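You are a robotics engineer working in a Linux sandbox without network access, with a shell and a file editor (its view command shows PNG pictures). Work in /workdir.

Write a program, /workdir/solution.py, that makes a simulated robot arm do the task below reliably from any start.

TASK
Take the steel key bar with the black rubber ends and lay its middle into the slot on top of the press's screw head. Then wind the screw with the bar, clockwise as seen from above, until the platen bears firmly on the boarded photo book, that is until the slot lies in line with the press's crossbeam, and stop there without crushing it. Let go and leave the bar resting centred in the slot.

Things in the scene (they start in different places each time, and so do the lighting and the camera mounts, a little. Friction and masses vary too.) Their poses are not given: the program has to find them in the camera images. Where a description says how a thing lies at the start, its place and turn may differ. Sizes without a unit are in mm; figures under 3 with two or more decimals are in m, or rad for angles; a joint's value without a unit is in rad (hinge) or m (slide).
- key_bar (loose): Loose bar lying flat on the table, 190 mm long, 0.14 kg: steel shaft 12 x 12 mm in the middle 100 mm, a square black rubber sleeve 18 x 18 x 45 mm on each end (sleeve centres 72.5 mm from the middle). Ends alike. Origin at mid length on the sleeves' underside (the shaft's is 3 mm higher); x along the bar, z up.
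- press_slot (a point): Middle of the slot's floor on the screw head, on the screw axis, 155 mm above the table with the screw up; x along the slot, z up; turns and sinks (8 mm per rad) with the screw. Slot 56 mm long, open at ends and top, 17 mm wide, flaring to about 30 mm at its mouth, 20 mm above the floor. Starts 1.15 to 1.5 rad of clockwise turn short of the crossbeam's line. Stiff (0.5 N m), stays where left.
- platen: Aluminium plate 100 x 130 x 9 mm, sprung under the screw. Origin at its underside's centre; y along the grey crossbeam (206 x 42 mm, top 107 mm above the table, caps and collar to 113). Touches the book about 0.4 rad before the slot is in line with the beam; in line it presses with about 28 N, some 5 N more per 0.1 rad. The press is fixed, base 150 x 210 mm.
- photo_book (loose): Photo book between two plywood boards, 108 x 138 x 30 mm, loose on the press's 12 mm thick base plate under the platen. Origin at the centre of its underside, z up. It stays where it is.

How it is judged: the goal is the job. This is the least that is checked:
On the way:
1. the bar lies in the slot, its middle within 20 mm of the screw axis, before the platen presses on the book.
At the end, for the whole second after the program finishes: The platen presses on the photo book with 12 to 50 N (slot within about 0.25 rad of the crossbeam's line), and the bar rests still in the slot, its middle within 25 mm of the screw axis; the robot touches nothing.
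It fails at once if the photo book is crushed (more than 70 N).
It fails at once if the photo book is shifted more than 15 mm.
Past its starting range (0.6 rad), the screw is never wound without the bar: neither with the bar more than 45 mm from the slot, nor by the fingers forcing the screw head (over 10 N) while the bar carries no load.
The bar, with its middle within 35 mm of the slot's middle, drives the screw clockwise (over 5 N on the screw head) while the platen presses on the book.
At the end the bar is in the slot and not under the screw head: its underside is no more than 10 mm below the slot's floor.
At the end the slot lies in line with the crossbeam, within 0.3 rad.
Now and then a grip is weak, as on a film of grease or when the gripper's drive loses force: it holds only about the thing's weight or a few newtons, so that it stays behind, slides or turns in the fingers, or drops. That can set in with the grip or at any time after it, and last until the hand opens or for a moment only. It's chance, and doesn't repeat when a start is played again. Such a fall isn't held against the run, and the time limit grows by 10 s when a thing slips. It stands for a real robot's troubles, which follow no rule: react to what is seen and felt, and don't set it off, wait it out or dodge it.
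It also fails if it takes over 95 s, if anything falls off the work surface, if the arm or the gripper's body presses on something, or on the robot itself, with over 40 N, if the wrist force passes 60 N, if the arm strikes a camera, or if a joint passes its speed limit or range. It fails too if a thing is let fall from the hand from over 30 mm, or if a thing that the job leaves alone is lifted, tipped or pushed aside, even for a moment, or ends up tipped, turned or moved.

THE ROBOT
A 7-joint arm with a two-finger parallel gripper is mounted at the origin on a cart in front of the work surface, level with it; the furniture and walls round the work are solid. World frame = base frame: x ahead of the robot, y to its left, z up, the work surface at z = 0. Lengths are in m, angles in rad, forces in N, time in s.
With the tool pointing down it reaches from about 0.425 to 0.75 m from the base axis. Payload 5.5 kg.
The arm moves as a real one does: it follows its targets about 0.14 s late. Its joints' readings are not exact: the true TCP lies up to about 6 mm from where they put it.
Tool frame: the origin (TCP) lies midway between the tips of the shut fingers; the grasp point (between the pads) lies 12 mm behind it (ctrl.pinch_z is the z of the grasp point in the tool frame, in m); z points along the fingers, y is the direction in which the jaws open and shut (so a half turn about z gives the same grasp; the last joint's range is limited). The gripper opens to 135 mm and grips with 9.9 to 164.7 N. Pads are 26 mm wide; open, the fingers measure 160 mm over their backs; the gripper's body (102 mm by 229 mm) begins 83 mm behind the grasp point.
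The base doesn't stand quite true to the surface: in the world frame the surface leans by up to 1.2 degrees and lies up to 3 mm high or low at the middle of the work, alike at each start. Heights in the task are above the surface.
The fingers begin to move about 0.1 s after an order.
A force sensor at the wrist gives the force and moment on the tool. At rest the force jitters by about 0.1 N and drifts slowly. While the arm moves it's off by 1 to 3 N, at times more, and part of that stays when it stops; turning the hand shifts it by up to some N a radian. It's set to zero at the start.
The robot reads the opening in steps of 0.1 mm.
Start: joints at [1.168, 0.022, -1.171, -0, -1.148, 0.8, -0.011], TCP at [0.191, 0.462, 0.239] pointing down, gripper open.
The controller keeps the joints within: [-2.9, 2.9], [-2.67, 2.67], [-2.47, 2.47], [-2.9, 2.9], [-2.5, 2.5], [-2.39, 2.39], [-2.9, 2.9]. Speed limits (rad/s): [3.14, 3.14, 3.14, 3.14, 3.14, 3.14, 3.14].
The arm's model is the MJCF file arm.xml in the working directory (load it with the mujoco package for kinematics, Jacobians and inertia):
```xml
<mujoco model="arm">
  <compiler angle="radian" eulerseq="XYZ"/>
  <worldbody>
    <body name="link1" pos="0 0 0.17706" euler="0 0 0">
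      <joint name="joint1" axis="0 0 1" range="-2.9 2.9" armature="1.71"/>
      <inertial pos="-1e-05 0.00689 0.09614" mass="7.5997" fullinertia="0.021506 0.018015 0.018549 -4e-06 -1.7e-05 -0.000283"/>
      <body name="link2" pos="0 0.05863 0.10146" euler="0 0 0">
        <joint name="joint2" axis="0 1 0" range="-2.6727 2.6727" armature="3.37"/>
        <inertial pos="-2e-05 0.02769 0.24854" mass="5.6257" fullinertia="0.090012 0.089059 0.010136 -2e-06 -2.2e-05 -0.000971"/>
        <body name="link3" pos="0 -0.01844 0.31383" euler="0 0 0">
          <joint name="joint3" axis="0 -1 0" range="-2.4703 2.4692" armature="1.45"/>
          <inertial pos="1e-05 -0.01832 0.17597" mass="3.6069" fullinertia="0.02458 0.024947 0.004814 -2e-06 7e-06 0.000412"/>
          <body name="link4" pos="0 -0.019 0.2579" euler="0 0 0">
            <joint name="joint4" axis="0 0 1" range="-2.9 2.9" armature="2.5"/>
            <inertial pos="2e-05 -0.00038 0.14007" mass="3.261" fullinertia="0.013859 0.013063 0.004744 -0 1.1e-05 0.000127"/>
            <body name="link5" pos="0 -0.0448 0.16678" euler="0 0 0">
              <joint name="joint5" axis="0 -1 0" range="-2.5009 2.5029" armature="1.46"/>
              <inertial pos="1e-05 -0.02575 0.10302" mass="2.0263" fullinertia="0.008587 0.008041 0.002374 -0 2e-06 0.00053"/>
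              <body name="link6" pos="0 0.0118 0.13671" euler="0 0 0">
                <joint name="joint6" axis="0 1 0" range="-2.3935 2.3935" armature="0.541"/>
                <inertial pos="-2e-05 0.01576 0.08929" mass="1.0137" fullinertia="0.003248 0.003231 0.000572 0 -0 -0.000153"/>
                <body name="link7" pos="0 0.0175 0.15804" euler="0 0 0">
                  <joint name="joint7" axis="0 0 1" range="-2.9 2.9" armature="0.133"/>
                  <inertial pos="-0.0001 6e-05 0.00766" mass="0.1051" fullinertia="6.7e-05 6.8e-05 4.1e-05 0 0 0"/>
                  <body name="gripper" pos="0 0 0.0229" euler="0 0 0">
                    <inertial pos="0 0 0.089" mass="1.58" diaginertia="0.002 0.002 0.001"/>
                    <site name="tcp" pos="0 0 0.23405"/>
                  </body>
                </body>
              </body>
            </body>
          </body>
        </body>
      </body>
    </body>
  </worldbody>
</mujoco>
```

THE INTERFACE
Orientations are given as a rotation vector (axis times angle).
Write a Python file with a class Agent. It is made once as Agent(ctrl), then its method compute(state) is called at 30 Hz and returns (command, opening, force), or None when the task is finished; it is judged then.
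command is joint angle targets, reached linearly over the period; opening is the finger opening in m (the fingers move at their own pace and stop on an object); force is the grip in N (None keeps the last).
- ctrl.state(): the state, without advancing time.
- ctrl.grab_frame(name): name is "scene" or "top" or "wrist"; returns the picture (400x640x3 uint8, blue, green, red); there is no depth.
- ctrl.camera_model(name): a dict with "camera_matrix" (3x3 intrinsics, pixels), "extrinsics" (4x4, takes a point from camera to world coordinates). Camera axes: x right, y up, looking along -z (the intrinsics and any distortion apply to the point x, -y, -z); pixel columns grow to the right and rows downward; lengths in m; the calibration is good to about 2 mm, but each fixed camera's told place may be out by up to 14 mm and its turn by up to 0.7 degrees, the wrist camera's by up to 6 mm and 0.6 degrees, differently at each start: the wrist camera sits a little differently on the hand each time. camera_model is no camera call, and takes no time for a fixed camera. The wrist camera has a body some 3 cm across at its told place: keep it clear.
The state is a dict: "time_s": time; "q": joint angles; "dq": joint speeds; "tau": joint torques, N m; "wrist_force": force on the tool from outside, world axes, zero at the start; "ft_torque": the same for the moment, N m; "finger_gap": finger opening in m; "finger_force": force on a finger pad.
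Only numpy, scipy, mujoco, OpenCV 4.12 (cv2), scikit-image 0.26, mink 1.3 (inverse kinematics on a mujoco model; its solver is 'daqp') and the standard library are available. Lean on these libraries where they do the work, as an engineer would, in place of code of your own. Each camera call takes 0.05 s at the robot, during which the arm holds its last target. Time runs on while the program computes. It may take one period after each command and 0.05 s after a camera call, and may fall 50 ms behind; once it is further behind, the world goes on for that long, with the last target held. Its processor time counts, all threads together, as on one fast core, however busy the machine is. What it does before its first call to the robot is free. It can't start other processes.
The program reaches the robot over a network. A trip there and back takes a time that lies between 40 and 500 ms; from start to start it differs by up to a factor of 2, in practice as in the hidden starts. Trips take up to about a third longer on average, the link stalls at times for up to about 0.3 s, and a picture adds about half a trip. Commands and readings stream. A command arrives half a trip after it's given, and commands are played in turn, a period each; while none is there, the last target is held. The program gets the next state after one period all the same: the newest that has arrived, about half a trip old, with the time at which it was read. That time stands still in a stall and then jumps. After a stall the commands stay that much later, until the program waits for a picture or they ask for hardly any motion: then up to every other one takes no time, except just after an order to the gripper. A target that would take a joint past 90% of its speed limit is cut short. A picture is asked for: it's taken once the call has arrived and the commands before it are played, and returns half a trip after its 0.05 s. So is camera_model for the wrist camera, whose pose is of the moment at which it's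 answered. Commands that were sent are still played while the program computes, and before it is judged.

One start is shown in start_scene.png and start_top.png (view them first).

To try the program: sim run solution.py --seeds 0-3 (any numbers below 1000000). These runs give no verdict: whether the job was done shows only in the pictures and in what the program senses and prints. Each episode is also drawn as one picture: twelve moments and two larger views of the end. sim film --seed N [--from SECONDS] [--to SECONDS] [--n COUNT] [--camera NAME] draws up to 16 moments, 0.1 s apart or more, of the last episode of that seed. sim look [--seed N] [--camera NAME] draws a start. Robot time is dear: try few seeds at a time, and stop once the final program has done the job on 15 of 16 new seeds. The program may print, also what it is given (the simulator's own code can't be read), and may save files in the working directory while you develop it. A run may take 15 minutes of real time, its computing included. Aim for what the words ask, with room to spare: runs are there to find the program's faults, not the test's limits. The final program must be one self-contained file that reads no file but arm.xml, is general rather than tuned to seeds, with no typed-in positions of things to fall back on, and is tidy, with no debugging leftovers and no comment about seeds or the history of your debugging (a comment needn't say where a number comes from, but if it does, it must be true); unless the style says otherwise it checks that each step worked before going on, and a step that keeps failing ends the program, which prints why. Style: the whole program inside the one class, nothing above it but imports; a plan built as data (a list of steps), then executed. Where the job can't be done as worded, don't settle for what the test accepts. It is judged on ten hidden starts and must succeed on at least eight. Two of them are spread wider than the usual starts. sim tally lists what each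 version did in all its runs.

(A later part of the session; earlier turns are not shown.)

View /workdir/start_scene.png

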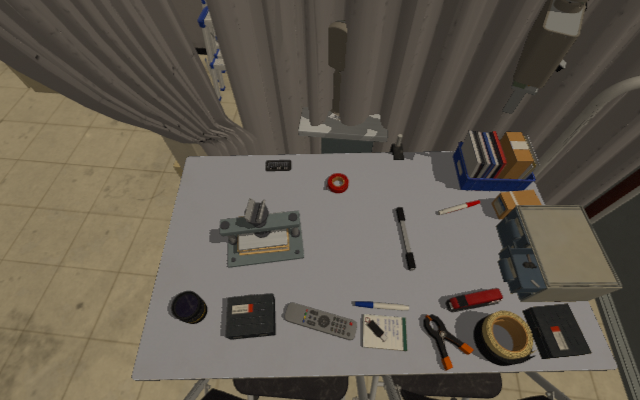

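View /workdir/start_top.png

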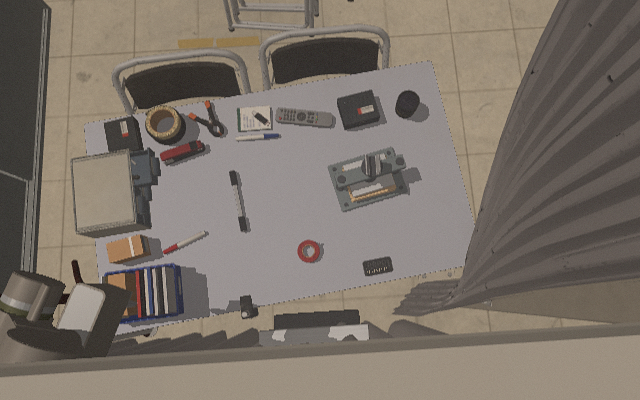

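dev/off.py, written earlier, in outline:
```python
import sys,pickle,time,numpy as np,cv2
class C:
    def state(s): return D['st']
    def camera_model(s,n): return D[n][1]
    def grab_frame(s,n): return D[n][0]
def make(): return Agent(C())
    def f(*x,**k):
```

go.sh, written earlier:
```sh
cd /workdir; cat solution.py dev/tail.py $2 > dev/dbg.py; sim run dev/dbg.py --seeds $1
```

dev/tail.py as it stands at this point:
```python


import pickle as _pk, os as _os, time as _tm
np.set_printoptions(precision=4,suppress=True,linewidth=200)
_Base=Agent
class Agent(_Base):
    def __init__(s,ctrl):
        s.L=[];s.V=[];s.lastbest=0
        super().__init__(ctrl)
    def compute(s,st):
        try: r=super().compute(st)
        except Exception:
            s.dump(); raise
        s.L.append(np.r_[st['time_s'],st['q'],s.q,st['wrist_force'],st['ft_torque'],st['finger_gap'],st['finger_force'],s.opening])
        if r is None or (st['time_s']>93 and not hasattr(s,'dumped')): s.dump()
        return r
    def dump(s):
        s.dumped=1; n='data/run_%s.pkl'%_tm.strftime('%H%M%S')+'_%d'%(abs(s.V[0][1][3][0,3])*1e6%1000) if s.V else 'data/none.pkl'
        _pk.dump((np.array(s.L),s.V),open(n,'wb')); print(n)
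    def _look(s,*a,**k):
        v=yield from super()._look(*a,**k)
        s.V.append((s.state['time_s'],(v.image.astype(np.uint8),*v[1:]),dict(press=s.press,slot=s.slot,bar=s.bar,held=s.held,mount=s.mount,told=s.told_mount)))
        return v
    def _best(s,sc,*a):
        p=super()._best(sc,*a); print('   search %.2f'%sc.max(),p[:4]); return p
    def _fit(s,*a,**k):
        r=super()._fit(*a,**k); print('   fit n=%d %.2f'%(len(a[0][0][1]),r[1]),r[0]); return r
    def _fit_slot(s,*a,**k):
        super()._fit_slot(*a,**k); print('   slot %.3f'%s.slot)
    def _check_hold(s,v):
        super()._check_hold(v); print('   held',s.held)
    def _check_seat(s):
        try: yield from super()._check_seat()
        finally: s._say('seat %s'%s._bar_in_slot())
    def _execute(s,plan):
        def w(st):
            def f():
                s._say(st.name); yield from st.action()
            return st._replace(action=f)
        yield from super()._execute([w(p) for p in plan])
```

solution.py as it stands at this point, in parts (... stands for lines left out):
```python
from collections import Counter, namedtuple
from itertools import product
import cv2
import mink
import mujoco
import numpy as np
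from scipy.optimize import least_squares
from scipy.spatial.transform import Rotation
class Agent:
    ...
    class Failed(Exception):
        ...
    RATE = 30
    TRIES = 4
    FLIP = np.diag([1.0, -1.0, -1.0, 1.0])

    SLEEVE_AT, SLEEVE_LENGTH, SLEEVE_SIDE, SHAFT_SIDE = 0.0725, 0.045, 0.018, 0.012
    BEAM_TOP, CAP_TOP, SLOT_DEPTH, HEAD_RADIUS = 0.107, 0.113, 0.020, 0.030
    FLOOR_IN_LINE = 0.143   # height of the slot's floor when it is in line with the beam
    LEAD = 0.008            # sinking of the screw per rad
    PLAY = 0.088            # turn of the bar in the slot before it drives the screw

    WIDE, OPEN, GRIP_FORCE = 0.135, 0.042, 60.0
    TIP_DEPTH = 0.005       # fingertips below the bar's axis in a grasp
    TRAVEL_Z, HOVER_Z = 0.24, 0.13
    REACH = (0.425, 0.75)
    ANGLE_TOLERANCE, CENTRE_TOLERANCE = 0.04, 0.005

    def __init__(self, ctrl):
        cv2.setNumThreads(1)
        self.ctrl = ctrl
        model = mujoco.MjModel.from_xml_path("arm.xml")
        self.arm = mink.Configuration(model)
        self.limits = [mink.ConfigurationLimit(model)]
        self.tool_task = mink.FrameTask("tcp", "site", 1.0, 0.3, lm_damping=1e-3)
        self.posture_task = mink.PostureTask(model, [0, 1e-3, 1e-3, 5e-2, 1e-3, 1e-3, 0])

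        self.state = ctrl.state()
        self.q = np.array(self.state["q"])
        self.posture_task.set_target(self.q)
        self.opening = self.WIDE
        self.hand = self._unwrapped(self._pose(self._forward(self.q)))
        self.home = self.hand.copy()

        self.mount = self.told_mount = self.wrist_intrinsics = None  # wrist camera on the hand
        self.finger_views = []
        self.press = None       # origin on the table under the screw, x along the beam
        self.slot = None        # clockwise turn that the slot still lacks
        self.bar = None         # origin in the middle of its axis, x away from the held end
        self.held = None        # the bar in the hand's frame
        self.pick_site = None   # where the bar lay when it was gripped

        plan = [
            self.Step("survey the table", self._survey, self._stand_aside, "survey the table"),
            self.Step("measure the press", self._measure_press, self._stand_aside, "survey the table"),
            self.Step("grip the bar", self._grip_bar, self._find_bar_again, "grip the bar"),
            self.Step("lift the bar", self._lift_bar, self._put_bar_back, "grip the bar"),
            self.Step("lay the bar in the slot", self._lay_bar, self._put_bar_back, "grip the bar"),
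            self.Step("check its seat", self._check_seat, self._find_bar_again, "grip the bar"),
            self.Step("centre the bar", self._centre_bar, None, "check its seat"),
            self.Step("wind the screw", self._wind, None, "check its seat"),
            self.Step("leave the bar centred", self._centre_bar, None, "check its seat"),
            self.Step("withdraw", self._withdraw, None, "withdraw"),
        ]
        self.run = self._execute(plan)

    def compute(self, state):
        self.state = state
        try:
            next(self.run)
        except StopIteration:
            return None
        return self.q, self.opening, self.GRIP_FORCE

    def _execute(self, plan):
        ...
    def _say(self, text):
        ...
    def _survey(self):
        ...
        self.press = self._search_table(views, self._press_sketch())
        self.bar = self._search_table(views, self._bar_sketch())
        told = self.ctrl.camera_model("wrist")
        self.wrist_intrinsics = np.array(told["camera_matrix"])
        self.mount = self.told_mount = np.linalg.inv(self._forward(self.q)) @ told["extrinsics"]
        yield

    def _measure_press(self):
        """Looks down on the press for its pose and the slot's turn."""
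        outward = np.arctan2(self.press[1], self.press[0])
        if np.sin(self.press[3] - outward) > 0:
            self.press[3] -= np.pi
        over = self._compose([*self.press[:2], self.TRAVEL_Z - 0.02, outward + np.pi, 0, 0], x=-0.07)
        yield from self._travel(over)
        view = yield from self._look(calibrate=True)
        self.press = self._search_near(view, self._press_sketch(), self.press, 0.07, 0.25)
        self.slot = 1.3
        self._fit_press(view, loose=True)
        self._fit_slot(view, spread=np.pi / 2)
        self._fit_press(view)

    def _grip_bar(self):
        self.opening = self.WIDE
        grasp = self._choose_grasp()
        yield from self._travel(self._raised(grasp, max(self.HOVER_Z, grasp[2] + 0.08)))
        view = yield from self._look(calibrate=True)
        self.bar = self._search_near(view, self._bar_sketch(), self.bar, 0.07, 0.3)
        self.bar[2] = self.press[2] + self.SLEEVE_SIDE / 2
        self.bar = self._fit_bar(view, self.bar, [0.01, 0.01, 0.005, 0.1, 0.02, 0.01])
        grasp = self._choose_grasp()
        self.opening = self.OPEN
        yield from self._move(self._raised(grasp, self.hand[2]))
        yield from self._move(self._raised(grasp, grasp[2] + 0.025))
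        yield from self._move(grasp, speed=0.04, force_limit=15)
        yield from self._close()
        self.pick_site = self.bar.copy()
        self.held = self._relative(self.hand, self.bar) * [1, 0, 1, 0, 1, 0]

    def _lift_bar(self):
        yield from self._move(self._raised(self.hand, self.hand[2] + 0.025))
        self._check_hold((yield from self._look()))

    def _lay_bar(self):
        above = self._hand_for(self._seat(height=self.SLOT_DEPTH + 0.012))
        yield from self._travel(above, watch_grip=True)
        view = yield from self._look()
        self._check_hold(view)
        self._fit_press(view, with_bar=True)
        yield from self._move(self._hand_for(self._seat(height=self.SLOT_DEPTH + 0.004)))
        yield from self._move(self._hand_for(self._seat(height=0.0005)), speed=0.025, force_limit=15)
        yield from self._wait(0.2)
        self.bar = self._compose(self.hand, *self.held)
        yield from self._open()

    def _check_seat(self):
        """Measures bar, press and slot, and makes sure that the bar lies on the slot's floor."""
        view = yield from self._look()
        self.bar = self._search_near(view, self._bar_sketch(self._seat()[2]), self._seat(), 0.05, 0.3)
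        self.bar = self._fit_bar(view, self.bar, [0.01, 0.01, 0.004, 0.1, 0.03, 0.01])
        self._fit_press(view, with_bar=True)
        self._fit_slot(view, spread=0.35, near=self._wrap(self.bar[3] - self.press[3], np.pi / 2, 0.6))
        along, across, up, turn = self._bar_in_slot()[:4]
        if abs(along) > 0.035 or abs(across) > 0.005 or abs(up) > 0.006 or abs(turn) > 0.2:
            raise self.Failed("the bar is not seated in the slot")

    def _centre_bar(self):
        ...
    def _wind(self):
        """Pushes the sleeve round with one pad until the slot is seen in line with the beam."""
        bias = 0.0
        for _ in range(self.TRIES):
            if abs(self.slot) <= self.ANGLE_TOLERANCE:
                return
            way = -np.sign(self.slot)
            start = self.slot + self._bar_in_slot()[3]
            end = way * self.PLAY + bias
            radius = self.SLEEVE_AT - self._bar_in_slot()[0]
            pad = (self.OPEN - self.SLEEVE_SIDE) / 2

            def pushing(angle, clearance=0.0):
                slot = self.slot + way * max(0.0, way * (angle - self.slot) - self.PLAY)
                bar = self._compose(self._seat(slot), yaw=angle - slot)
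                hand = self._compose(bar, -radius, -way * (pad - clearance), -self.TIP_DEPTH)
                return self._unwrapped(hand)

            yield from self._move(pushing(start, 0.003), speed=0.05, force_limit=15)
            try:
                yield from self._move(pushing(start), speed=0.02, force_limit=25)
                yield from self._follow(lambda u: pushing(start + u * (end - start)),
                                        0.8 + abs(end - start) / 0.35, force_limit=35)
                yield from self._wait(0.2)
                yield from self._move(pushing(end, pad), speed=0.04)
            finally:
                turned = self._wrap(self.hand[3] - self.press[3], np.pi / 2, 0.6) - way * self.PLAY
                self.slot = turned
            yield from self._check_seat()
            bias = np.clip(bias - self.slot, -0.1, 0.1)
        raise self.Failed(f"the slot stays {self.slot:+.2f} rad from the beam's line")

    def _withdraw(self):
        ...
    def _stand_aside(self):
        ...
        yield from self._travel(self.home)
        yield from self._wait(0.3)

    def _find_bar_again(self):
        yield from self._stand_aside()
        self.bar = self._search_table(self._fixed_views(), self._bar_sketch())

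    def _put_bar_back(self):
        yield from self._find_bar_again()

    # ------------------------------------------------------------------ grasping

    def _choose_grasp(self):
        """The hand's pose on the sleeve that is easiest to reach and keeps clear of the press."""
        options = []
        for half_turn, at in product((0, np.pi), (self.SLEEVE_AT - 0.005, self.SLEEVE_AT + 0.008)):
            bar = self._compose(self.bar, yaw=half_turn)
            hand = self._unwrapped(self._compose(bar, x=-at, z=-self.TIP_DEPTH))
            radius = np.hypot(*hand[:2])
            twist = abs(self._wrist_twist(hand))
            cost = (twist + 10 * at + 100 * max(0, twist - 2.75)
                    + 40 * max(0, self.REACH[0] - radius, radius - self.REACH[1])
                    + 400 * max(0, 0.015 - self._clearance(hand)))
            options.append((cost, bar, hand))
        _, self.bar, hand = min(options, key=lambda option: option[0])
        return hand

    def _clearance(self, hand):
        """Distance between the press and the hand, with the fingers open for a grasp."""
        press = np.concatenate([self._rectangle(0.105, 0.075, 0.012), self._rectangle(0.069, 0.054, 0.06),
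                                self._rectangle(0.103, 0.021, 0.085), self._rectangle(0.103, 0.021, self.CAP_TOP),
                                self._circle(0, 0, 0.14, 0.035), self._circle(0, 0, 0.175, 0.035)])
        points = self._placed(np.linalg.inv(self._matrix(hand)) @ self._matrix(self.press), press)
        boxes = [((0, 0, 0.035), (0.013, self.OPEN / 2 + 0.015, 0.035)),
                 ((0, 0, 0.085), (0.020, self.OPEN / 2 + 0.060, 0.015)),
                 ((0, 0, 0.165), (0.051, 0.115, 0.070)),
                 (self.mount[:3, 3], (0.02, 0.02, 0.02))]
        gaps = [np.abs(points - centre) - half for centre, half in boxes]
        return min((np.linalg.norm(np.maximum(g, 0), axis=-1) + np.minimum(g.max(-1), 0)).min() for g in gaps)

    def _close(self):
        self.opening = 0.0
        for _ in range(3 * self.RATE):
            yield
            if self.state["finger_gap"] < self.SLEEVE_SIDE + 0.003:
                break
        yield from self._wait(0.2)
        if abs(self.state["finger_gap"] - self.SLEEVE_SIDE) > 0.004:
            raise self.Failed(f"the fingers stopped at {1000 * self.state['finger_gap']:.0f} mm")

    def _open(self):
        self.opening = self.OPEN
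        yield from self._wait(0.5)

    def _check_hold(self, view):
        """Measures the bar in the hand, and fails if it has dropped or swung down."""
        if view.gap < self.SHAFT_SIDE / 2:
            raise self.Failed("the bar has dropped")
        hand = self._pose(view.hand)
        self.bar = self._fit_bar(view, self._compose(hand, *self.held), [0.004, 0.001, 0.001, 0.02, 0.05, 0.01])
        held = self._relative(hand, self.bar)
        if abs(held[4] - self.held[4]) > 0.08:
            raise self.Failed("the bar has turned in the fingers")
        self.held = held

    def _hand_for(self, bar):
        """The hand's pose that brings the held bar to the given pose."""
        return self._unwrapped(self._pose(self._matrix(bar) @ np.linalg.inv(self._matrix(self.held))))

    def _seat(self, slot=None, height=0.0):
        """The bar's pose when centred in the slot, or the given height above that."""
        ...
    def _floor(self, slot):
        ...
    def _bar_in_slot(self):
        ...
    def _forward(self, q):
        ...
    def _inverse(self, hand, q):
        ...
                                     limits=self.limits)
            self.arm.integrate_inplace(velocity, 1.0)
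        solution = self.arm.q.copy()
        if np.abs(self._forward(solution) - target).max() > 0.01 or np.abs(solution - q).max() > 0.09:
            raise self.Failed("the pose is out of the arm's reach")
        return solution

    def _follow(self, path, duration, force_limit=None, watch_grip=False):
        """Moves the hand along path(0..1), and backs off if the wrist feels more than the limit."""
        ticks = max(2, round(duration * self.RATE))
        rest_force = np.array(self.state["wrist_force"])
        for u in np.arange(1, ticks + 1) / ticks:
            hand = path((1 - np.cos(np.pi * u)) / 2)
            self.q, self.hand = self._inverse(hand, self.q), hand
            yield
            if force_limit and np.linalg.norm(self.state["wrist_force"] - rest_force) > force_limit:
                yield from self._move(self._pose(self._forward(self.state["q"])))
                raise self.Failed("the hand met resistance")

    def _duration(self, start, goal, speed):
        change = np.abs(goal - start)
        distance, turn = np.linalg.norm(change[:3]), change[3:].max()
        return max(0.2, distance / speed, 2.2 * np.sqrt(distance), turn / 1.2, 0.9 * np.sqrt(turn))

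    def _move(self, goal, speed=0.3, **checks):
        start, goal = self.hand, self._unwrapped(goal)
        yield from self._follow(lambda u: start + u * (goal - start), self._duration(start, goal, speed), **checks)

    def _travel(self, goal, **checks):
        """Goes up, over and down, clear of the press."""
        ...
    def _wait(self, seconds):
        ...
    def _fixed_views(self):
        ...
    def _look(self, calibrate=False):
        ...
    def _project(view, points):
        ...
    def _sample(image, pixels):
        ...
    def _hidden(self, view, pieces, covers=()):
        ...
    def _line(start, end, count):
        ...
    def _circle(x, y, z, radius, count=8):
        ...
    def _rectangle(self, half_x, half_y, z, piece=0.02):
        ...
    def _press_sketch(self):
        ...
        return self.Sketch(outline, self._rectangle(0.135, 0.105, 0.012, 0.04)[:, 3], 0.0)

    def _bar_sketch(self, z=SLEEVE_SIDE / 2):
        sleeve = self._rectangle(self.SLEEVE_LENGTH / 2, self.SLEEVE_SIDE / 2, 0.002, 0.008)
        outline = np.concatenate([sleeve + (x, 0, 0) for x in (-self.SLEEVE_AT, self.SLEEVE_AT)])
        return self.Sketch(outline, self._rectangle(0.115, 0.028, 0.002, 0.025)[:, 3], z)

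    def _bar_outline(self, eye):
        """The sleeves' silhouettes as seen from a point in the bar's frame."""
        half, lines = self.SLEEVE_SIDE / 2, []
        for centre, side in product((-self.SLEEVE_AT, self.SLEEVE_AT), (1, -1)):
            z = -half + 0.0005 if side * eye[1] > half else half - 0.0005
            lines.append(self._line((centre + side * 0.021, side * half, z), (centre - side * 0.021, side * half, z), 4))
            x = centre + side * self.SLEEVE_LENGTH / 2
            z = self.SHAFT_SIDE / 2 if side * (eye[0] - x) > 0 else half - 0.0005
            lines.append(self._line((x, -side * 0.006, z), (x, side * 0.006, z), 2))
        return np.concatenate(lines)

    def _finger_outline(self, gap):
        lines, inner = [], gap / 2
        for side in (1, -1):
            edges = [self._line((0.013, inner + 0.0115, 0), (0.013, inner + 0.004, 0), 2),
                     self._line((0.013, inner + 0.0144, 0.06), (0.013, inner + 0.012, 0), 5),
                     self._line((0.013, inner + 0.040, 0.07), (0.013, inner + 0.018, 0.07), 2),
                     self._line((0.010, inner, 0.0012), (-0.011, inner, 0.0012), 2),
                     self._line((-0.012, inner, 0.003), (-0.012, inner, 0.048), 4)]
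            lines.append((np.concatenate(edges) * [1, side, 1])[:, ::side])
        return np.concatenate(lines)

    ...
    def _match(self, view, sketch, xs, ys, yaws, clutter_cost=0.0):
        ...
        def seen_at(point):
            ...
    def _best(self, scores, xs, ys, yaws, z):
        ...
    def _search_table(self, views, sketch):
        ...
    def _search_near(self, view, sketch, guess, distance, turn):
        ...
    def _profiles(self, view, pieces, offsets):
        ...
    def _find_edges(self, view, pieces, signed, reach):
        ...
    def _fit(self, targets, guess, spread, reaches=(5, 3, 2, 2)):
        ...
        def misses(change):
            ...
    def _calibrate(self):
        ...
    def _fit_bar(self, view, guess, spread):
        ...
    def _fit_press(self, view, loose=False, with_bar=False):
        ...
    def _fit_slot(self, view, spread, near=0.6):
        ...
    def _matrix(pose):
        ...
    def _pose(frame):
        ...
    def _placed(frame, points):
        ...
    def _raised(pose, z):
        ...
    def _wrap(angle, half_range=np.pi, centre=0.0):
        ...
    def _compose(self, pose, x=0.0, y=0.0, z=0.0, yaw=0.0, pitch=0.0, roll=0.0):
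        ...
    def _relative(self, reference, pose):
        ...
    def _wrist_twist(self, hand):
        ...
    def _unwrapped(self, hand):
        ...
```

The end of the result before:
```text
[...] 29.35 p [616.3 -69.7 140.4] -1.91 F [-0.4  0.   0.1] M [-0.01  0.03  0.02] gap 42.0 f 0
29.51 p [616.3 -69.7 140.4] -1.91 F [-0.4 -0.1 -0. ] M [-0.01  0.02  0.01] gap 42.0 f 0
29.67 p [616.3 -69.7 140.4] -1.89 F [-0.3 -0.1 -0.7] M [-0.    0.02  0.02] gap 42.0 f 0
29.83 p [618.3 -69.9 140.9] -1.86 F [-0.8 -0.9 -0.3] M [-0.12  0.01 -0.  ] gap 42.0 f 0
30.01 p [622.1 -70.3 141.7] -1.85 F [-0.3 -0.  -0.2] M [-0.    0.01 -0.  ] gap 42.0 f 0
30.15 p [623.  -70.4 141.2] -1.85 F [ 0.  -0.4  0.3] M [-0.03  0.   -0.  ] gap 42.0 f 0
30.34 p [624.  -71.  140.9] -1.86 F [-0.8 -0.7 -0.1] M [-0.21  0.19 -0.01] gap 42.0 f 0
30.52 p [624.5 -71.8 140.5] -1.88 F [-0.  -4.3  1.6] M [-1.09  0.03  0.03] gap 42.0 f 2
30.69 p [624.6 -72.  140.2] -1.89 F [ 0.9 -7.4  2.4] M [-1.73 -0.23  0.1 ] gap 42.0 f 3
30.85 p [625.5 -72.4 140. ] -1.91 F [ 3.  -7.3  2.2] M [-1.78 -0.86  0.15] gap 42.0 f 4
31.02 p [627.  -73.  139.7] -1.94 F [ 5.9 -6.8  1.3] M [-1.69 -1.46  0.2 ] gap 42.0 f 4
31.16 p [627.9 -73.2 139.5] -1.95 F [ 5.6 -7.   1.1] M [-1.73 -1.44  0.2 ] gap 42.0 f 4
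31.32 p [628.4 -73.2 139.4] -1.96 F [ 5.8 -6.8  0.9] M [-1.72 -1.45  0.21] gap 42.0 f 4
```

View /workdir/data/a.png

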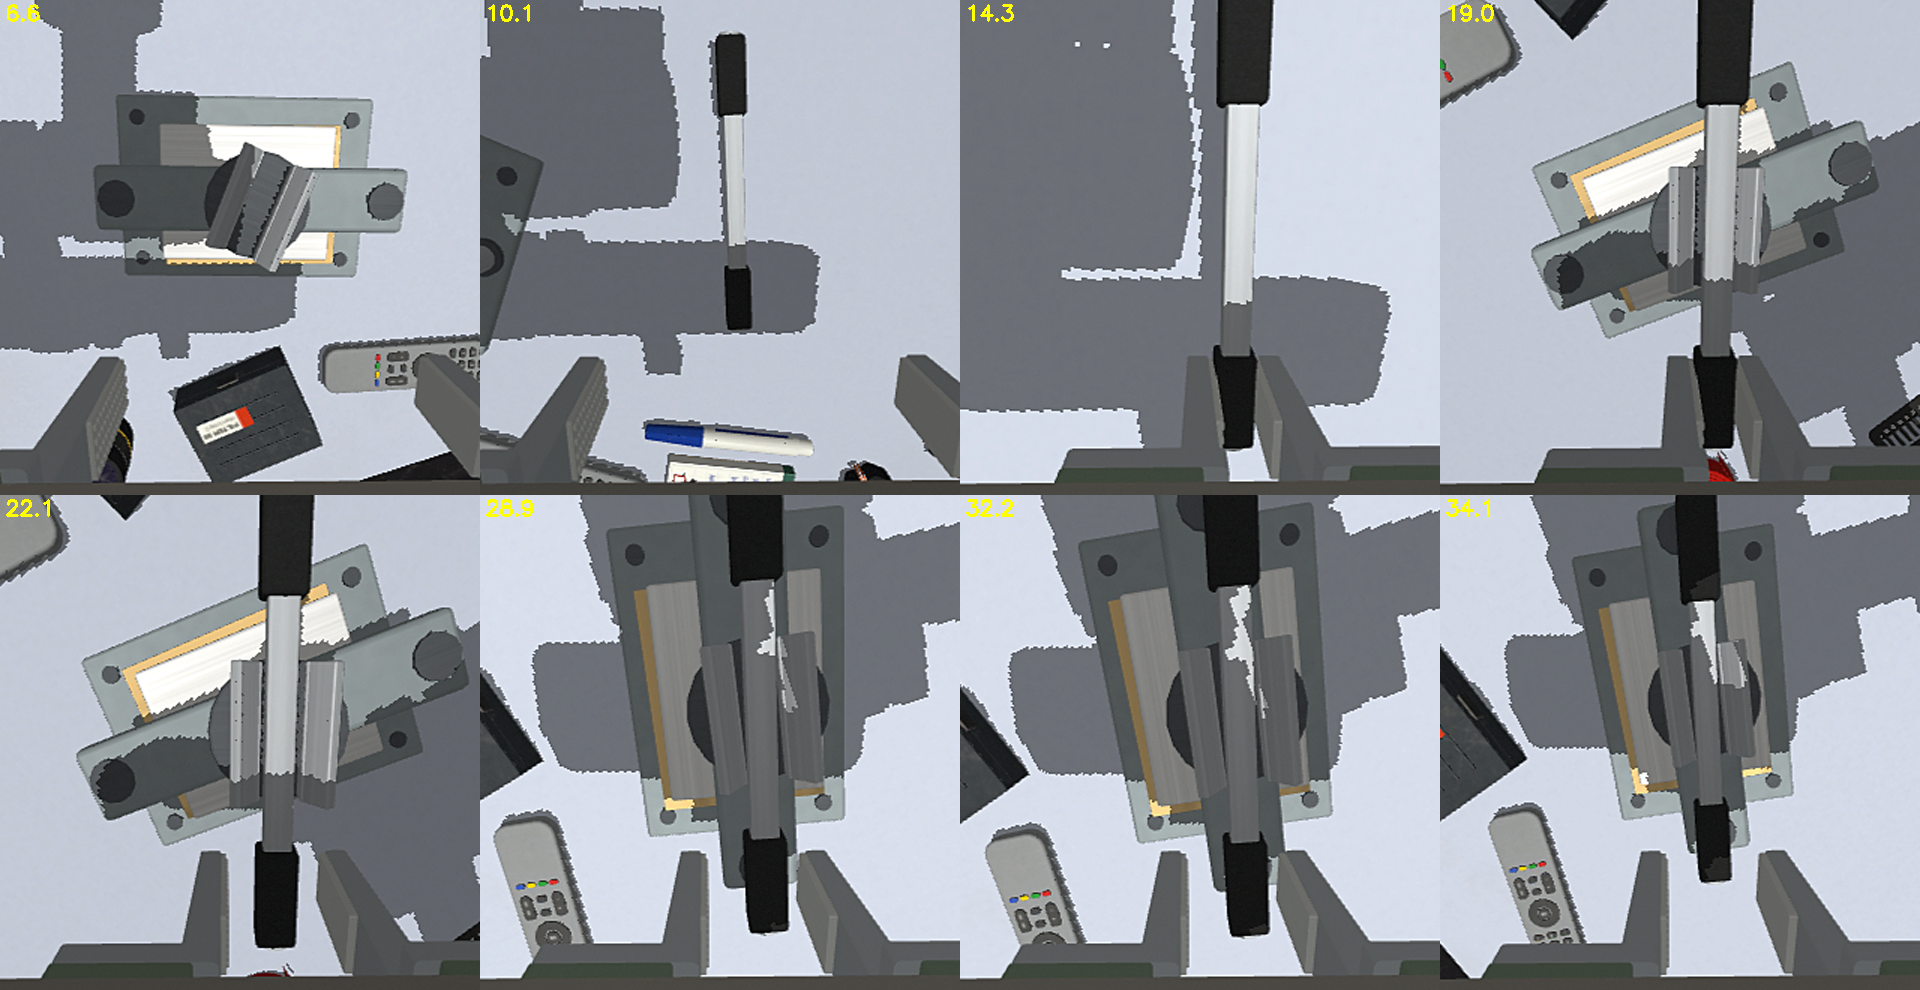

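```bash
cd /workdir; cat > dev/t.py <<'E'
import sys; sys.path.insert(0,'dev')
from off import *
a=make()
for z in (0,.15,.24,.29):
  for d in (1,-1):
    q=a.q.copy(); h=a.hand.copy(); g=np.array([.55,0,z,np.pi,0,0])
    for u in np.linspace(0,1,150): q=a._inverse(h+u*(g-h),q)
    r=.55
    try:
        while r>.2: r+=.002*d; q=a._inverse(np.array([r,0,z,np.pi,0,0]),q); e=a._forward(q)[:3,3]-[r,0,z]; assert abs(e).max()<5e-4
    except Exception: pass
    print(z,round(r,3),q.round(2))
L,V=pickle.load(open('data/run_055604.pkl_154','rb'))
for i in (2,3,4,5,6,7):
    t,v,d=V[i]; v=a.View(v[0].astype(np.float32),*v[1:]); a.press=d['press']; a.slot=1.2 if i<5 else 0
    if i<4: b=a._compose(a._pose(v.hand),.0681,0,.005,-.006)
    else:
        b=a._fit_bar(v,a._search_near(v,a._bar_sketch(a._seat()[2]),a._seat(),.05,.3),[.01,.01,1e-5,.1,1e-5,1e-5])
    F=a._matrix(b); o=a._bar_outline(a._placed(np.linalg.inv(F),v.camera[:3,3])); P=a._placed(F,o)
    at,n,ok=a._find_edges(v,P,np.ones(len(o),bool),3); print(i,np.where(ok&~a._hidden(v,P),((at-a._project(v,P))*n).sum(2).mean(1),np.nan).round(1).reshape(4,6).tolist())
E
python dev/t.py
```

```text
0 0.864 [-0.01  1.33 -0.09  0.   -0.15  1.57 -0.01]
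0 0.2 [-0.03 -0.9  -2.29  0.   -1.54  0.21 -0.03]
0.15 0.826 [-0.01  1.16 -0.08  0.   -0.17  1.73 -0.01]
0.15 0.2 [-0.03 -0.86 -1.94  0.   -1.57  0.5  -0.03]
0.24 0.79 [-0.01  1.05 -0.08  0.   -0.13  1.87 -0.01]
0.24 0.2 [-0.03 -0.77 -1.68  0.   -1.57  0.66 -0.03]
0.29 0.764 [-0.01  0.99 -0.08  0.   -0.13  1.94 -0.01]
0.29 0.2 [-0.03 -0.71 -1.53  0.   -1.57  0.75 -0.03]
2 [[nan, nan, nan, nan, -1.0, -1.0], [0.5, nan, nan, nan, nan, nan], [nan, -0.2, -0.5, -0.2, nan, nan], [0.0, -0.3, -0.3, nan, -0.5, -0.5]]
3 [[nan, nan, nan, nan, -1.0, -1.0], [0.5, nan, nan, nan, nan, nan], [nan, -0.2, -0.5, -0.2, nan, nan], [0.0, -0.3, -0.3, nan, 0.0, 0.0]]
4 [[-0.5, -0.5, -0.8, -0.5, -1.5, -1.5], [-0.3, -0.5, -0.5, -0.3, nan, nan], [nan, -0.3, -0.5, -0.5, nan, nan], [-0.3, -0.5, -0.5, nan, -0.5, -0.5]]
5 [[-0.3, -0.3, -0.3, -0.5, -1.0, -1.2], [-0.5, -0.2, -0.2, 0.0, 0.5, 0.3], [nan, 0.0, 0.0, 0.0, nan, nan], [-0.2, 0.0, nan, nan, -1.0, -1.0]]
6 [[-0.3, -0.3, -0.3, -0.3, -1.0, -1.0], [-0.2, -0.7, -0.5, 0.0, 0.0, -0.3], [nan, 0.0, 0.0, 0.0, nan, nan], [-0.2, 0.0, nan, nan, -0.5, -0.3]]
7 [[-0.3, 0.0, -0.3, -0.3, -0.7, -0.7], [-0.2, -0.5, -0.2, -0.2, 0.0, -0.3], [0.0, 0.0, 0.0, 0.0, nan, nan], [0.2, 0.0, 0.0, -0.2, -0.3, -0.3]]
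```

```bash
cd /workdir; python - <<'E'
s=open('solution.py').read()
def rep(a,b,new):
    global s
    i=s.index(a); j=s.index(b,i); s=s[:i]+new+s[j:]
def sub(a,b):
    global s
    assert a in s,a; s=s.replace(a,b)
sub('WIDE, OPEN, GRIP_FORCE = 0.135, 0.042, 60.0','WIDE, OPEN = 0.135, 0.042\n    FIRM, LIGHT = 60.0, 15.0  # grips, in N; the light one lets the bar pivot between the pads')
sub('self.opening = self.WIDE\n        self.hand','self.opening, self.force = self.WIDE, self.FIRM\n        self.hand')
sub('return self.q, self.opening, self.GRIP_FORCE','return self.q, self.opening, self.force')
sub('self.pick_site = None   # where the bar lay when it was gripped','self.pick_site = None   # the hand\'s pose when it gripped the bar')
rep('    def _measure_press','    def _check_seat','''    def _measure_press(self):
        """Looks down on the press for its pose and the slot's turn."""
        outward = np.arctan2(self.press[1], self.press[0])
        if np.sin(self.press[3] - outward) < 0:  # so that the bar is held by its far end
            self.press[3] += np.pi
        over = self._compose([*self.press[:2], self.TRAVEL_Z, outward + np.pi, 0, 0], x=-0.055)
        yield from self._travel(self._aloft(over))
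        view = yield from self._look(calibrate=True)
        self.press = self._search_near(view, self._press_sketch(), self.press, 0.07, 0.25)
        self.slot = 1.3
        self._fit_press(view, loose=True)
        self._fit_slot(view, spread=np.pi / 2)
        self._fit_press(view)

    def _grip_bar(self):
        self.opening = self.OPEN
        yield from self._travel(self._raised(self._choose_grasp(), self.HOVER_Z))
        view = yield from self._look(calibrate=True)
        self.bar = self._search_near(view, self._bar_sketch(), self.bar, 0.07, 0.3)
        self.bar[2] += self.press[2]
        self.bar = self._fit_bar(view, self.bar, [0.01, 0.01, 0.005, 0.1, 0.02, 0.01])
        grasp = self._choose_grasp()
        if self._clearance(grasp) < 0.002:
            raise self.Failed("the bar lies too close to the press")
        yield from self._travel(self._raised(grasp, self.hand[2]))
        yield from self._move(self._raised(grasp, grasp[2] + 0.025))
        yield from self._move(grasp, speed=0.04, force_limit=15)
        yield from self._close()
        self.pick_site = self.hand
        self.held = self._relative(self.hand, self.bar)

    def _lift_bar(self):
        yield from self._move(self._raised(self.hand, self.hand[2] + 0.025))
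        self._check_hold((yield from self._look()), 0.08)

    def _lay_bar(self):
        yield from self._travel(self._aloft(self._hand_for(self._seat())))
        view = yield from self._look()
        droop = self._check_hold(view, 0.25)
        self._fit_press(view, with_bar=True)
        seated = self._hand_for(self._seat(height=0.001))
        yield from self._move(self._raised(seated, seated[2] + self.SLOT_DEPTH + 0.006))
        if droop > 0.05:
            self.force = self.LIGHT
        yield from self._move(seated, speed=0.025, force_limit=20)
        yield from self._wait(0.3)
        self.bar = self._compose(self.hand, *self.held)
        yield from self._open()

''')
sub('abs(up) > 0.006','abs(up) > 0.009')
sub("[0.01, 0.01, 0.004, 0.1, 0.03, 0.01]","[0.01, 0.01, 0.003, 0.1, 0.015, 0.005]")
sub('        bias = 0.0\n','        bias = -self.GIVE\n')
sub("    WIDE, OPEN","    GIVE = 0.03             # turn that the arm loses by yielding under the load\n\n    WIDE, OPEN")
sub("drives the screw\n\n","drives the screw\n")
sub('end = way * self.PLAY + bias','end = way * (self.PLAY + self.GIVE) + bias')
sub('bias = -self.GIVE','bias = 0.0')
rep('    def _put_bar_back','    def _clearance','''    def _put_bar_back(self):
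        """Lays a bar that has slipped down where it was picked up, or looks for it if it has fallen."""
        yield from self._wait(0.3)
        if not self._holding():
            yield from self._find_bar_again()
            return
        # On an arc about its free end, the bar comes to lie flat however far it has swung down.
        length = self.held[0] + 0.1
        heading = np.array([np.cos(self.pick_site[3]), np.sin(self.pick_site[3])])

        def on_arc(angle):
            return self.pick_site + np.r_[heading * length * (1 - np.cos(angle)), length * np.sin(angle) + 0.002, 0, 0, 0]

        start = np.arcsin(np.clip((self.hand[2] - self.pick_site[2]) / length, 0, 1))
        yield from self._travel(on_arc(start))
        self.force = self.LIGHT
        yield from self._follow(lambda u: on_arc(start * (1 - u)), 0.5 + 2 * start, force_limit=30)
        yield from self._wait(0.3)
        if not self._holding():
            yield from self._find_bar_again()
            return
        yield from self._open()
        self.bar = self._compose(self.pick_site, *self.held)

    # ------------------------------------------------------------------ grasping

    def _choose_grasp(self):
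        """The hand's pose on a sleeve that best keeps clear of the press and within the arm's reach."""
        options = []
        for half_turn, offset, lean in product((0, np.pi), (-0.005, 0.008), (0, 0.2, -0.2)):
            bar = self._compose(self.bar, yaw=half_turn)
            grasp = [-self.SLEEVE_AT - offset, 0, 0.013 * abs(lean) - self.TIP_DEPTH, 0, lean, 0]
            hand = self._unwrapped(self._compose(bar, *grasp))
            laying = self._compose(self._seat(), *grasp)
            twist = abs(self._wrist_twist(hand))
            cost = (twist + 10 * offset + 15 * abs(lean) + 100 * max(0, twist - 2.75)
                    + 40 * max(0, self.INNER_REACH - np.hypot(*hand[:2]))
                    + 200 * max(0, 0.21 - self._ceiling(hand)) + 200 * max(0, 0.22 - self._ceiling(laying))
                    + 600 * max(0, 0.015 - self._clearance(hand)))
            options.append((cost, bar, hand))
        _, self.bar, hand = min(options, key=lambda option: option[0])
        return hand

''')
sub('REACH = (0.425, 0.75)','INNER_REACH = 0.425')
sub('        self.opening = 0.0\n','        self.opening, self.force = 0.0, self.FIRM\n')
sub('''        self.opening = self.OPEN
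        yield from self._wait(0.5)''','''        self.opening, self.force = self.OPEN, self.FIRM
        yield from self._wait(0.5)''')
rep('    def _check_hold','    def _hand_for','''    def _holding(self):
        return self.state["finger_gap"] > self.SHAFT_SIDE / 2

    def _check_hold(self, view, droop_limit):
        """Measures how the bar sits in the hand, and returns how far it has swung down."""
        if not self._holding():
            raise self.Failed("the bar has dropped")
        hand = self._pose(view.hand)
        self.bar = self._fit_bar(view, self._compose(hand, *self.held), [0.004, 0.001, 0.001, 0.02, 0.1, 0.005])
        seen = self._relative(hand, self.bar)
        droop = seen[4] - self.held[4]
        if abs(droop) > droop_limit:
            raise self.Failed("the bar has turned in the fingers")
        self.held[[1, 3]] = seen[[1, 3]]
        return droop

''')
sub(', force_limit=None, watch_grip=False',', force_limit=None')
rep('    def _move(','    def _wait','''    def _move(self, goal, speed=0.3, force_limit=None):
        start, goal = self.hand, self._unwrapped(goal)
        yield from self._follow(lambda u: start + u * (goal - start), self._duration(start, goal, speed), force_limit)

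    def _travel(self, goal):
        """Goes up, over and down, clear of the press, unless the goal is close by."""
        if np.linalg.norm(goal[:2] - self.hand[:2]) > 0.04 or abs(self._unwrapped(goal)[3] - self.hand[3]) > 0.5:
            for waypoint in (self._aloft(self.hand), self._aloft(goal)):
                if np.abs(self._unwrapped(waypoint) - self.hand).max() > 0.005:
                    yield from self._move(waypoint)
        if np.abs(self._unwrapped(goal) - self.hand).max() > 1e-4:
            yield from self._move(goal)

    def _aloft(self, hand):
        return self._raised(hand, min(self.TRAVEL_Z, self._ceiling(hand)))

    def _ceiling(self, hand):
        """The height to which the hand can be raised before the arm is nearly stretched."""
        shoulder_height, stretch, hand_length = 0.2785, 0.865, 0.415
        up = hand_length * self._matrix(hand)[:3, 2]
        return shoulder_height - up[2] + np.sqrt(max(0, stretch ** 2 - np.sum((hand[:2] + up[:2]) ** 2)))

''')
rep('    def _bar_outline','    def _finger_outline','''    def _bar_outline(self, eye):
        """The silhouettes of the sleeves, whose edges are rounded, from a point in the bar's frame."""
        half_side, half_length, top, lines = 0.0089, 0.0221, 0.008, []
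        for centre, side in product((-self.SLEEVE_AT, self.SLEEVE_AT), (1, -1)):
            y, z = side * half_side, -top if side * eye[1] > half_side else top
            lines.append(self._line((centre + side * 0.021, y, z), (centre - side * 0.021, y, z), 4))
            x = centre + side * half_length
            z = self.SHAFT_SIDE / 2 if side * (eye[0] - x) > 0 else top
            lines.append(self._line((x, -side * 0.006, z), (x, side * 0.006, z), 2))
        return np.concatenate(lines)

''')
open('solution.py','w').write(s)
t=open('dev/tail.py').read()
t=t.replace("def _check_hold(s,v):\n        super()._check_hold(v); print('   held',s.held)","def _check_hold(s,v,l):\n        r=super()._check_hold(v,l); print('   held',s._relative(s._pose(v.hand),s.bar),'droop %.3f'%r); return r")
t=t.replace("n='data/run_%s.pkl'%_tm.strftime('%H%M%S')+'_%d'%(abs(s.V[0][1][3][0,3])*1e6%1000)","n='data/run_%d.pkl'%(abs(s.V[0][1][3][0,3])*1e9%100000)")
open('dev/tail.py','w').write(t)
E
bash dev/go.sh 1-4
```

```text
seed 1: ran (30.31 s, 1.04 s of it while the program computed)
  peaks (forces smoothed over 0.04 s; joint_speed as a share of its limit): {'wrist_N': 7.98, 'joint_speed': 0.31}
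  printed:
    [  0.0 s] survey the table
       search 0.44 [0.568  0.014  0.     1.8064]
       search 0.80 [0.608  0.222  0.009  3.0631]
    [  2.4 s] measure the press
       fit n=30 0.90 [0.0954 0.0214 0.1936 0.0046 0.0043 0.0018]
       search 0.48 [ 0.58   -0.008   0.      1.7964]
       fit n=84 1.00 [ 0.5827 -0.0092 -0.0034  1.7908  0.0147 -0.0006]
       slot 1.397
       fit n=84 0.99 [ 0.5827 -0.0093 -0.0036  1.7907  0.0142  0.0002]
    [  5.6 s] grip the bar
       fit n=30 0.92 [0.0954 0.0212 0.1934 0.0037 0.005  0.0021]
       search 0.80 [0.6    0.222  0.009  3.0331]
       fit n=24 1.00 [ 0.5993  0.2214  0.0052  3.0409 -0.0061  0.0034]
    [ 11.3 s] lift the bar
       fit n=10 1.00 [ 0.5997  0.2211  0.0285  3.0438 -0.0191  0.0029]
       held [ 0.0672  0.0001  0.0035  0.003  -0.0132 -0.0008] droop -0.013
    [ 12.8 s] lay the bar in the slot
       fit n=10 1.00 [ 0.5824 -0.0067  0.2434 -3.0937 -0.0238  0.0127]
       held [ 0.0673  0.      0.0035  0.0047 -0.0258 -0.0008] droop -0.026
       fit n=82 0.99 [ 0.5826 -0.0101 -0.0036  1.7917  0.0148  0.0025]
    [ 18.4 s] check its seat
       search 0.75 [ 0.5824 -0.0078  0.1566 -3.0943]
       fit n=18 1.00 [ 0.5827 -0.0084  0.1569 -3.0959 -0.0061  0.0042]
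       fit n=78 1.00 [ 0.5821 -0.009  -0.0039  1.7934  0.0141  0.0027]
       slot 1.388
    [ 19.6 s] seat [-0.0005  0.0017  0.0006  0.0061 -0.0059 -0.0102]
    [ 19.6 s] centre the bar
    [ 19.6 s] wind the screw
       search 0.64 [ 0.5841 -0.0089  0.1449  1.7334]
       fit n=19 1.00 [ 0.5829 -0.0069  0.1462  1.7439  0.0175  0.0012]
       fit n=59 0.97 [ 0.5826 -0.0069 -0.0039  1.7965  0.0119  0.0029]
       slot 0.013
    [ 26.8 s] seat [-0.0018  0.0002  0.001  -0.066   0.0055 -0.0011]
    [ 26.8 s] leave the bar centred
    [ 26.8 s] withdraw
       search 0.68 [ 0.5826 -0.0111  0.1452  1.7499]
       fit n=23 0.96 [ 0.5828 -0.009   0.1463  1.7424  0.0113  0.0012]
       fit n=66 0.98 [ 0.5825 -0.0091 -0.0038  1.7948  0.0121  0.003 ]
       slot 0.014
    [ 28.7 s] seat [-0.0018  0.0001  0.001  -0.066  -0.001  -0.0011]
    [ 28.7 s] done: slot +0.014 rad from the beam's line, bar -1.8 mm from the screw axis
    data/run_37047.pkl
seed 2: ran (31.72 s, 1.03 s of it while the program computed)
  peaks (forces smoothed over 0.04 s; joint_speed as a share of its limit): {'wrist_N': 9.01, 'joint_speed': 0.32}
  printed:
    [  0.0 s] survey the table
       search 0.35 [ 0.628  -0.102   0.      1.4137]
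       search 0.80 [0.46  0.174 0.009 2.906]
    [  2.5 s] measure the press
       fit n=30 1.00 [ 0.0926  0.0167  0.1928 -0.0033 -0.0006 -0.0036]
       search 0.50 [ 0.614  -0.108   0.      1.3737]
       fit n=88 0.95 [ 0.6149 -0.1089 -0.0029  1.3641  0.0153 -0.0037]
       slot 1.349
       fit n=86 0.95 [ 0.6149 -0.109  -0.0029  1.3642  0.0157 -0.0043]
    [  6.2 s] grip the bar
       fit n=30 1.00 [ 0.0925  0.0163  0.1926 -0.0045 -0.0006 -0.0028]
       search 0.88 [0.464 0.162 0.009 2.906]
       fit n=24 1.00 [ 0.4642  0.1622  0.0047  2.9165 -0.0013 -0.0036]
    [ 12.3 s] lift the bar
       fit n=11 1.00 [ 0.4631  0.1624  0.0286  2.921   0.004  -0.0046]
       held [ 0.0686  0.0002  0.0041  0.0041  0.0054 -0.0007] droop 0.005
    [ 13.8 s] lay the bar in the slot
       fit n=11 1.00 [ 0.6136 -0.1056  0.2436  2.7139  0.0157  0.0131]
       held [ 0.0687  0.0002  0.0041  0.0042  0.0084 -0.0007] droop 0.008
       fit n=78 0.94 [ 0.6153 -0.1092 -0.003   1.3644  0.0146 -0.0069]
    [ 19.7 s] check its seat
       search 0.76 [ 0.6147 -0.1067  0.1567  2.7137]
       fit n=20 1.00 [ 0.6135 -0.1066  0.157   2.716   0.0191  0.0001]
       fit n=77 0.92 [ 0.6142 -0.1086 -0.0034  1.3667  0.0139 -0.0058]
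       slot 1.351
    [ 21.0 s] seat [ 0.0001  0.0005  0.0005 -0.0022  0.0104 -0.0122]
    [ 21.0 s] centre the bar
    [ 21.0 s] wind the screw
       search 0.70 [ 0.6138 -0.1104  0.1454  1.3366]
       fit n=20 1.00 [ 0.6142 -0.1071  0.146   1.3145  0.0263 -0.0015]
       fit n=59 0.98 [ 0.6146 -0.1086 -0.0031  1.3676  0.0148 -0.0046]
       slot 0.021
    [ 28.2 s] seat [-0.0008 -0.     -0.0001 -0.0739  0.0118  0.0039]
    [ 28.2 s] leave the bar centred
    [ 28.2 s] withdraw
       search 0.83 [ 0.6143 -0.1083  0.146   1.3285]
       fit n=24 1.00 [ 0.6144 -0.1074  0.1467  1.3158  0.0128 -0.0013]
       fit n=65 1.00 [ 0.6149 -0.109  -0.0027  1.3668  0.0158 -0.0052]
       slot 0.015
    [ 30.1 s] seat [-0.0008  0.      0.0004 -0.066  -0.0027  0.0046]
    [ 30.1 s] done: slot +0.015 rad from the beam's line, bar -0.8 mm from the screw axis
    data/run_68946.pkl
seed 3: ran (30.38 s, 1.02 s of it while the program computed)
  peaks (forces smoothed over 0.04 s; joint_speed as a share of its limit): {'wrist_N': 8.17, 'joint_speed': 0.37}
  printed:
    [  0.0 s] survey the table
       search 0.41 [ 0.504  -0.186   0.      1.6493]
       search 0.81 [0.588 0.158 0.009 0.   ]
    [  2.2 s] measure the press
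       fit n=30 1.00 [0.0988 0.0172 0.1947 0.0027 0.008  0.0025]
       search 0.48 [ 0.504  -0.18    0.      1.6093]
       fit n=83 0.96 [ 0.5044 -0.1807 -0.0021  1.6076  0.0137  0.0037]
       slot 1.349
       fit n=85 0.98 [ 0.5044 -0.1807 -0.002   1.6079  0.0133  0.0046]
    [  5.8 s] grip the bar
       fit n=30 0.90 [0.0987 0.0162 0.1945 0.0004 0.0081 0.0057]
       search 0.82 [0.584  0.156  0.009  3.1716]
       fit n=24 1.00 [ 0.5836  0.1552  0.0051 -3.1266 -0.0087 -0.002 ]
    [ 11.7 s] lift the bar
       fit n=9 1.00 [ 0.584   0.1554  0.0292 -3.1233 -0.0034 -0.0027]
       held [ 0.0671 -0.0001  0.0043  0.0032  0.0053 -0.0005] droop 0.005
    [ 13.1 s] lay the bar in the slot
       fit n=9 1.00 [ 0.5061 -0.1784  0.2444  2.9581 -0.0098  0.0128]
       held [ 0.0669 -0.0001  0.0044  0.0037 -0.0092 -0.0005] droop -0.009
       fit n=79 0.99 [ 0.5047 -0.1812 -0.0012  1.6103  0.0137  0.0037]
    [ 18.9 s] check its seat
       search 0.78 [ 0.5072 -0.179   0.1585  2.9595]
       fit n=17 1.00 [ 0.5056 -0.1795  0.1591  2.9577 -0.0058 -0.    ]
       fit n=77 0.99 [ 0.5045 -0.1803 -0.002   1.611   0.0123  0.004 ]
       slot 1.349
    [ 20.0 s] seat [-0.0007  0.001   0.0013 -0.0019 -0.0046 -0.0129]
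    [ 20.0 s] centre the bar
    [ 20.0 s] wind the screw
       search 0.74 [ 0.5051 -0.1825  0.1468  1.551 ]
       fit n=17 1.00 [ 0.5057 -0.1802  0.1482  1.5675 -0.0035  0.0004]
       fit n=60 1.00 [ 0.5059 -0.1787 -0.0019  1.613   0.007   0.0002]
       slot 0.020
    [ 27.1 s] seat [-0.0025  0.0003  0.001  -0.066  -0.0105  0.0005]
    [ 27.1 s] leave the bar centred
    [ 27.1 s] withdraw
       search 0.77 [ 0.5059 -0.1816  0.1472  1.5735]
       fit n=21 1.00 [ 0.5056 -0.1807  0.1482  1.5652  0.0139 -0.0002]
       fit n=65 1.00 [ 0.5058 -0.1791 -0.0018  1.6126  0.0073 -0.0007]
       slot 0.027
    [ 28.8 s] seat [-0.0026  0.0002  0.0007 -0.074   0.0066  0.0008]
    [ 28.8 s] done: slot +0.027 rad from the beam's line, bar -2.6 mm from the screw axis
    data/run_94746.pkl
seed 4: ran (31.48 s, 1.04 s of it while the program computed)
  peaks (forces smoothed over 0.04 s; joint_speed as a share of its limit): {'wrist_N': 9.62, 'joint_speed': 0.41}
  printed:
    [  0.0 s] survey the table
       search 0.41 [ 0.604  -0.078   0.      1.3352]
       search 0.81 [0.628  0.19   0.009  1.3352]
    [  2.4 s] measure the press
       fit n=30 0.87 [ 0.1012  0.018   0.1854  0.0085  0.0198 -0.    ]
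       search 0.47 [ 0.618  -0.088   0.      1.3552]
       fit n=84 0.99 [ 0.6177 -0.0889 -0.0011  1.356   0.0174  0.0097]
       slot 1.349
       fit n=83 0.99 [ 0.6176 -0.0889 -0.0012  1.356   0.0173  0.0098]
    [  6.0 s] grip the bar
       fit n=30 0.88 [ 0.101   0.0181  0.1851  0.0087  0.0196 -0.0013]
       search 0.82 [ 0.64    0.18    0.009  -1.8364]
       fit n=24 1.00 [ 0.6407  0.1805  0.0077 -1.8279 -0.0168  0.0001]
    [ 12.1 s] lift the bar
       fit n=10 1.00 [ 0.6418  0.1833  0.0311 -1.8274 -0.0457 -0.0002]
       held [ 0.0642 -0.      0.0037  0.001  -0.0285 -0.0007] droop -0.029
    [ 13.6 s] lay the bar in the slot
       fit n=10 1.00 [ 0.6226 -0.0875  0.244   2.7052 -0.0332  0.0175]
       held [ 0.0642  0.      0.0036  0.001  -0.0271 -0.0007] droop -0.027
       fit n=82 0.99 [ 0.6173 -0.0879 -0.0012  1.3561  0.014   0.0119]
    [ 19.6 s] check its seat
       search 0.73 [ 0.6236 -0.0882  0.1586  2.7052]
       fit n=18 1.00 [ 0.6224 -0.0877  0.1593  2.7096 -0.0089  0.0014]
       fit n=81 1.00 [ 0.6181 -0.0875 -0.0012  1.3578  0.0134  0.0128]
       slot 1.354
    [ 20.8 s] seat [-0.0025  0.001   0.0008 -0.0018  0.0006 -0.0145]
    [ 20.8 s] centre the bar
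    [ 20.8 s] wind the screw
       search 0.75 [ 0.6203 -0.0919  0.1475  1.2978]
       fit n=17 1.00 [ 0.6202 -0.0908  0.1483  1.2926 -0.0028  0.0005]
       fit n=60 1.00 [ 0.6217 -0.0865 -0.0009  1.3579 -0.001  -0.0012]
       slot 0.009
    [ 28.0 s] seat [-0.0044  0.0003  0.0001 -0.074  -0.0017  0.0016]
    [ 28.0 s] leave the bar centred
    [ 28.0 s] withdraw
       search 0.72 [ 0.6195 -0.0906  0.1482  1.3066]
       fit n=22 1.00 [ 0.6204 -0.0892  0.148   1.2917  0.0053  0.0002]
       fit n=66 0.98 [ 0.6219 -0.0845 -0.0011  1.3572 -0.0035 -0.0011]
       slot 0.001
    [ 29.9 s] seat [-0.0044  0.0003  0.0001 -0.066   0.0089  0.0011]
    [ 29.9 s] done: slot +0.001 rad from the beam's line, bar -4.4 mm from the screw axis
    data/run_45080.pkl
seed 1 drawn, picture: /workdir/pics/film_7_1.png
seed 2 drawn, picture: /workdir/pics/film_7_2.png
seed 3 drawn, picture: /workdir/pics/film_7_3.png
seed 4 drawn, picture: /workdir/pics/film_7_4.png
4 run
```

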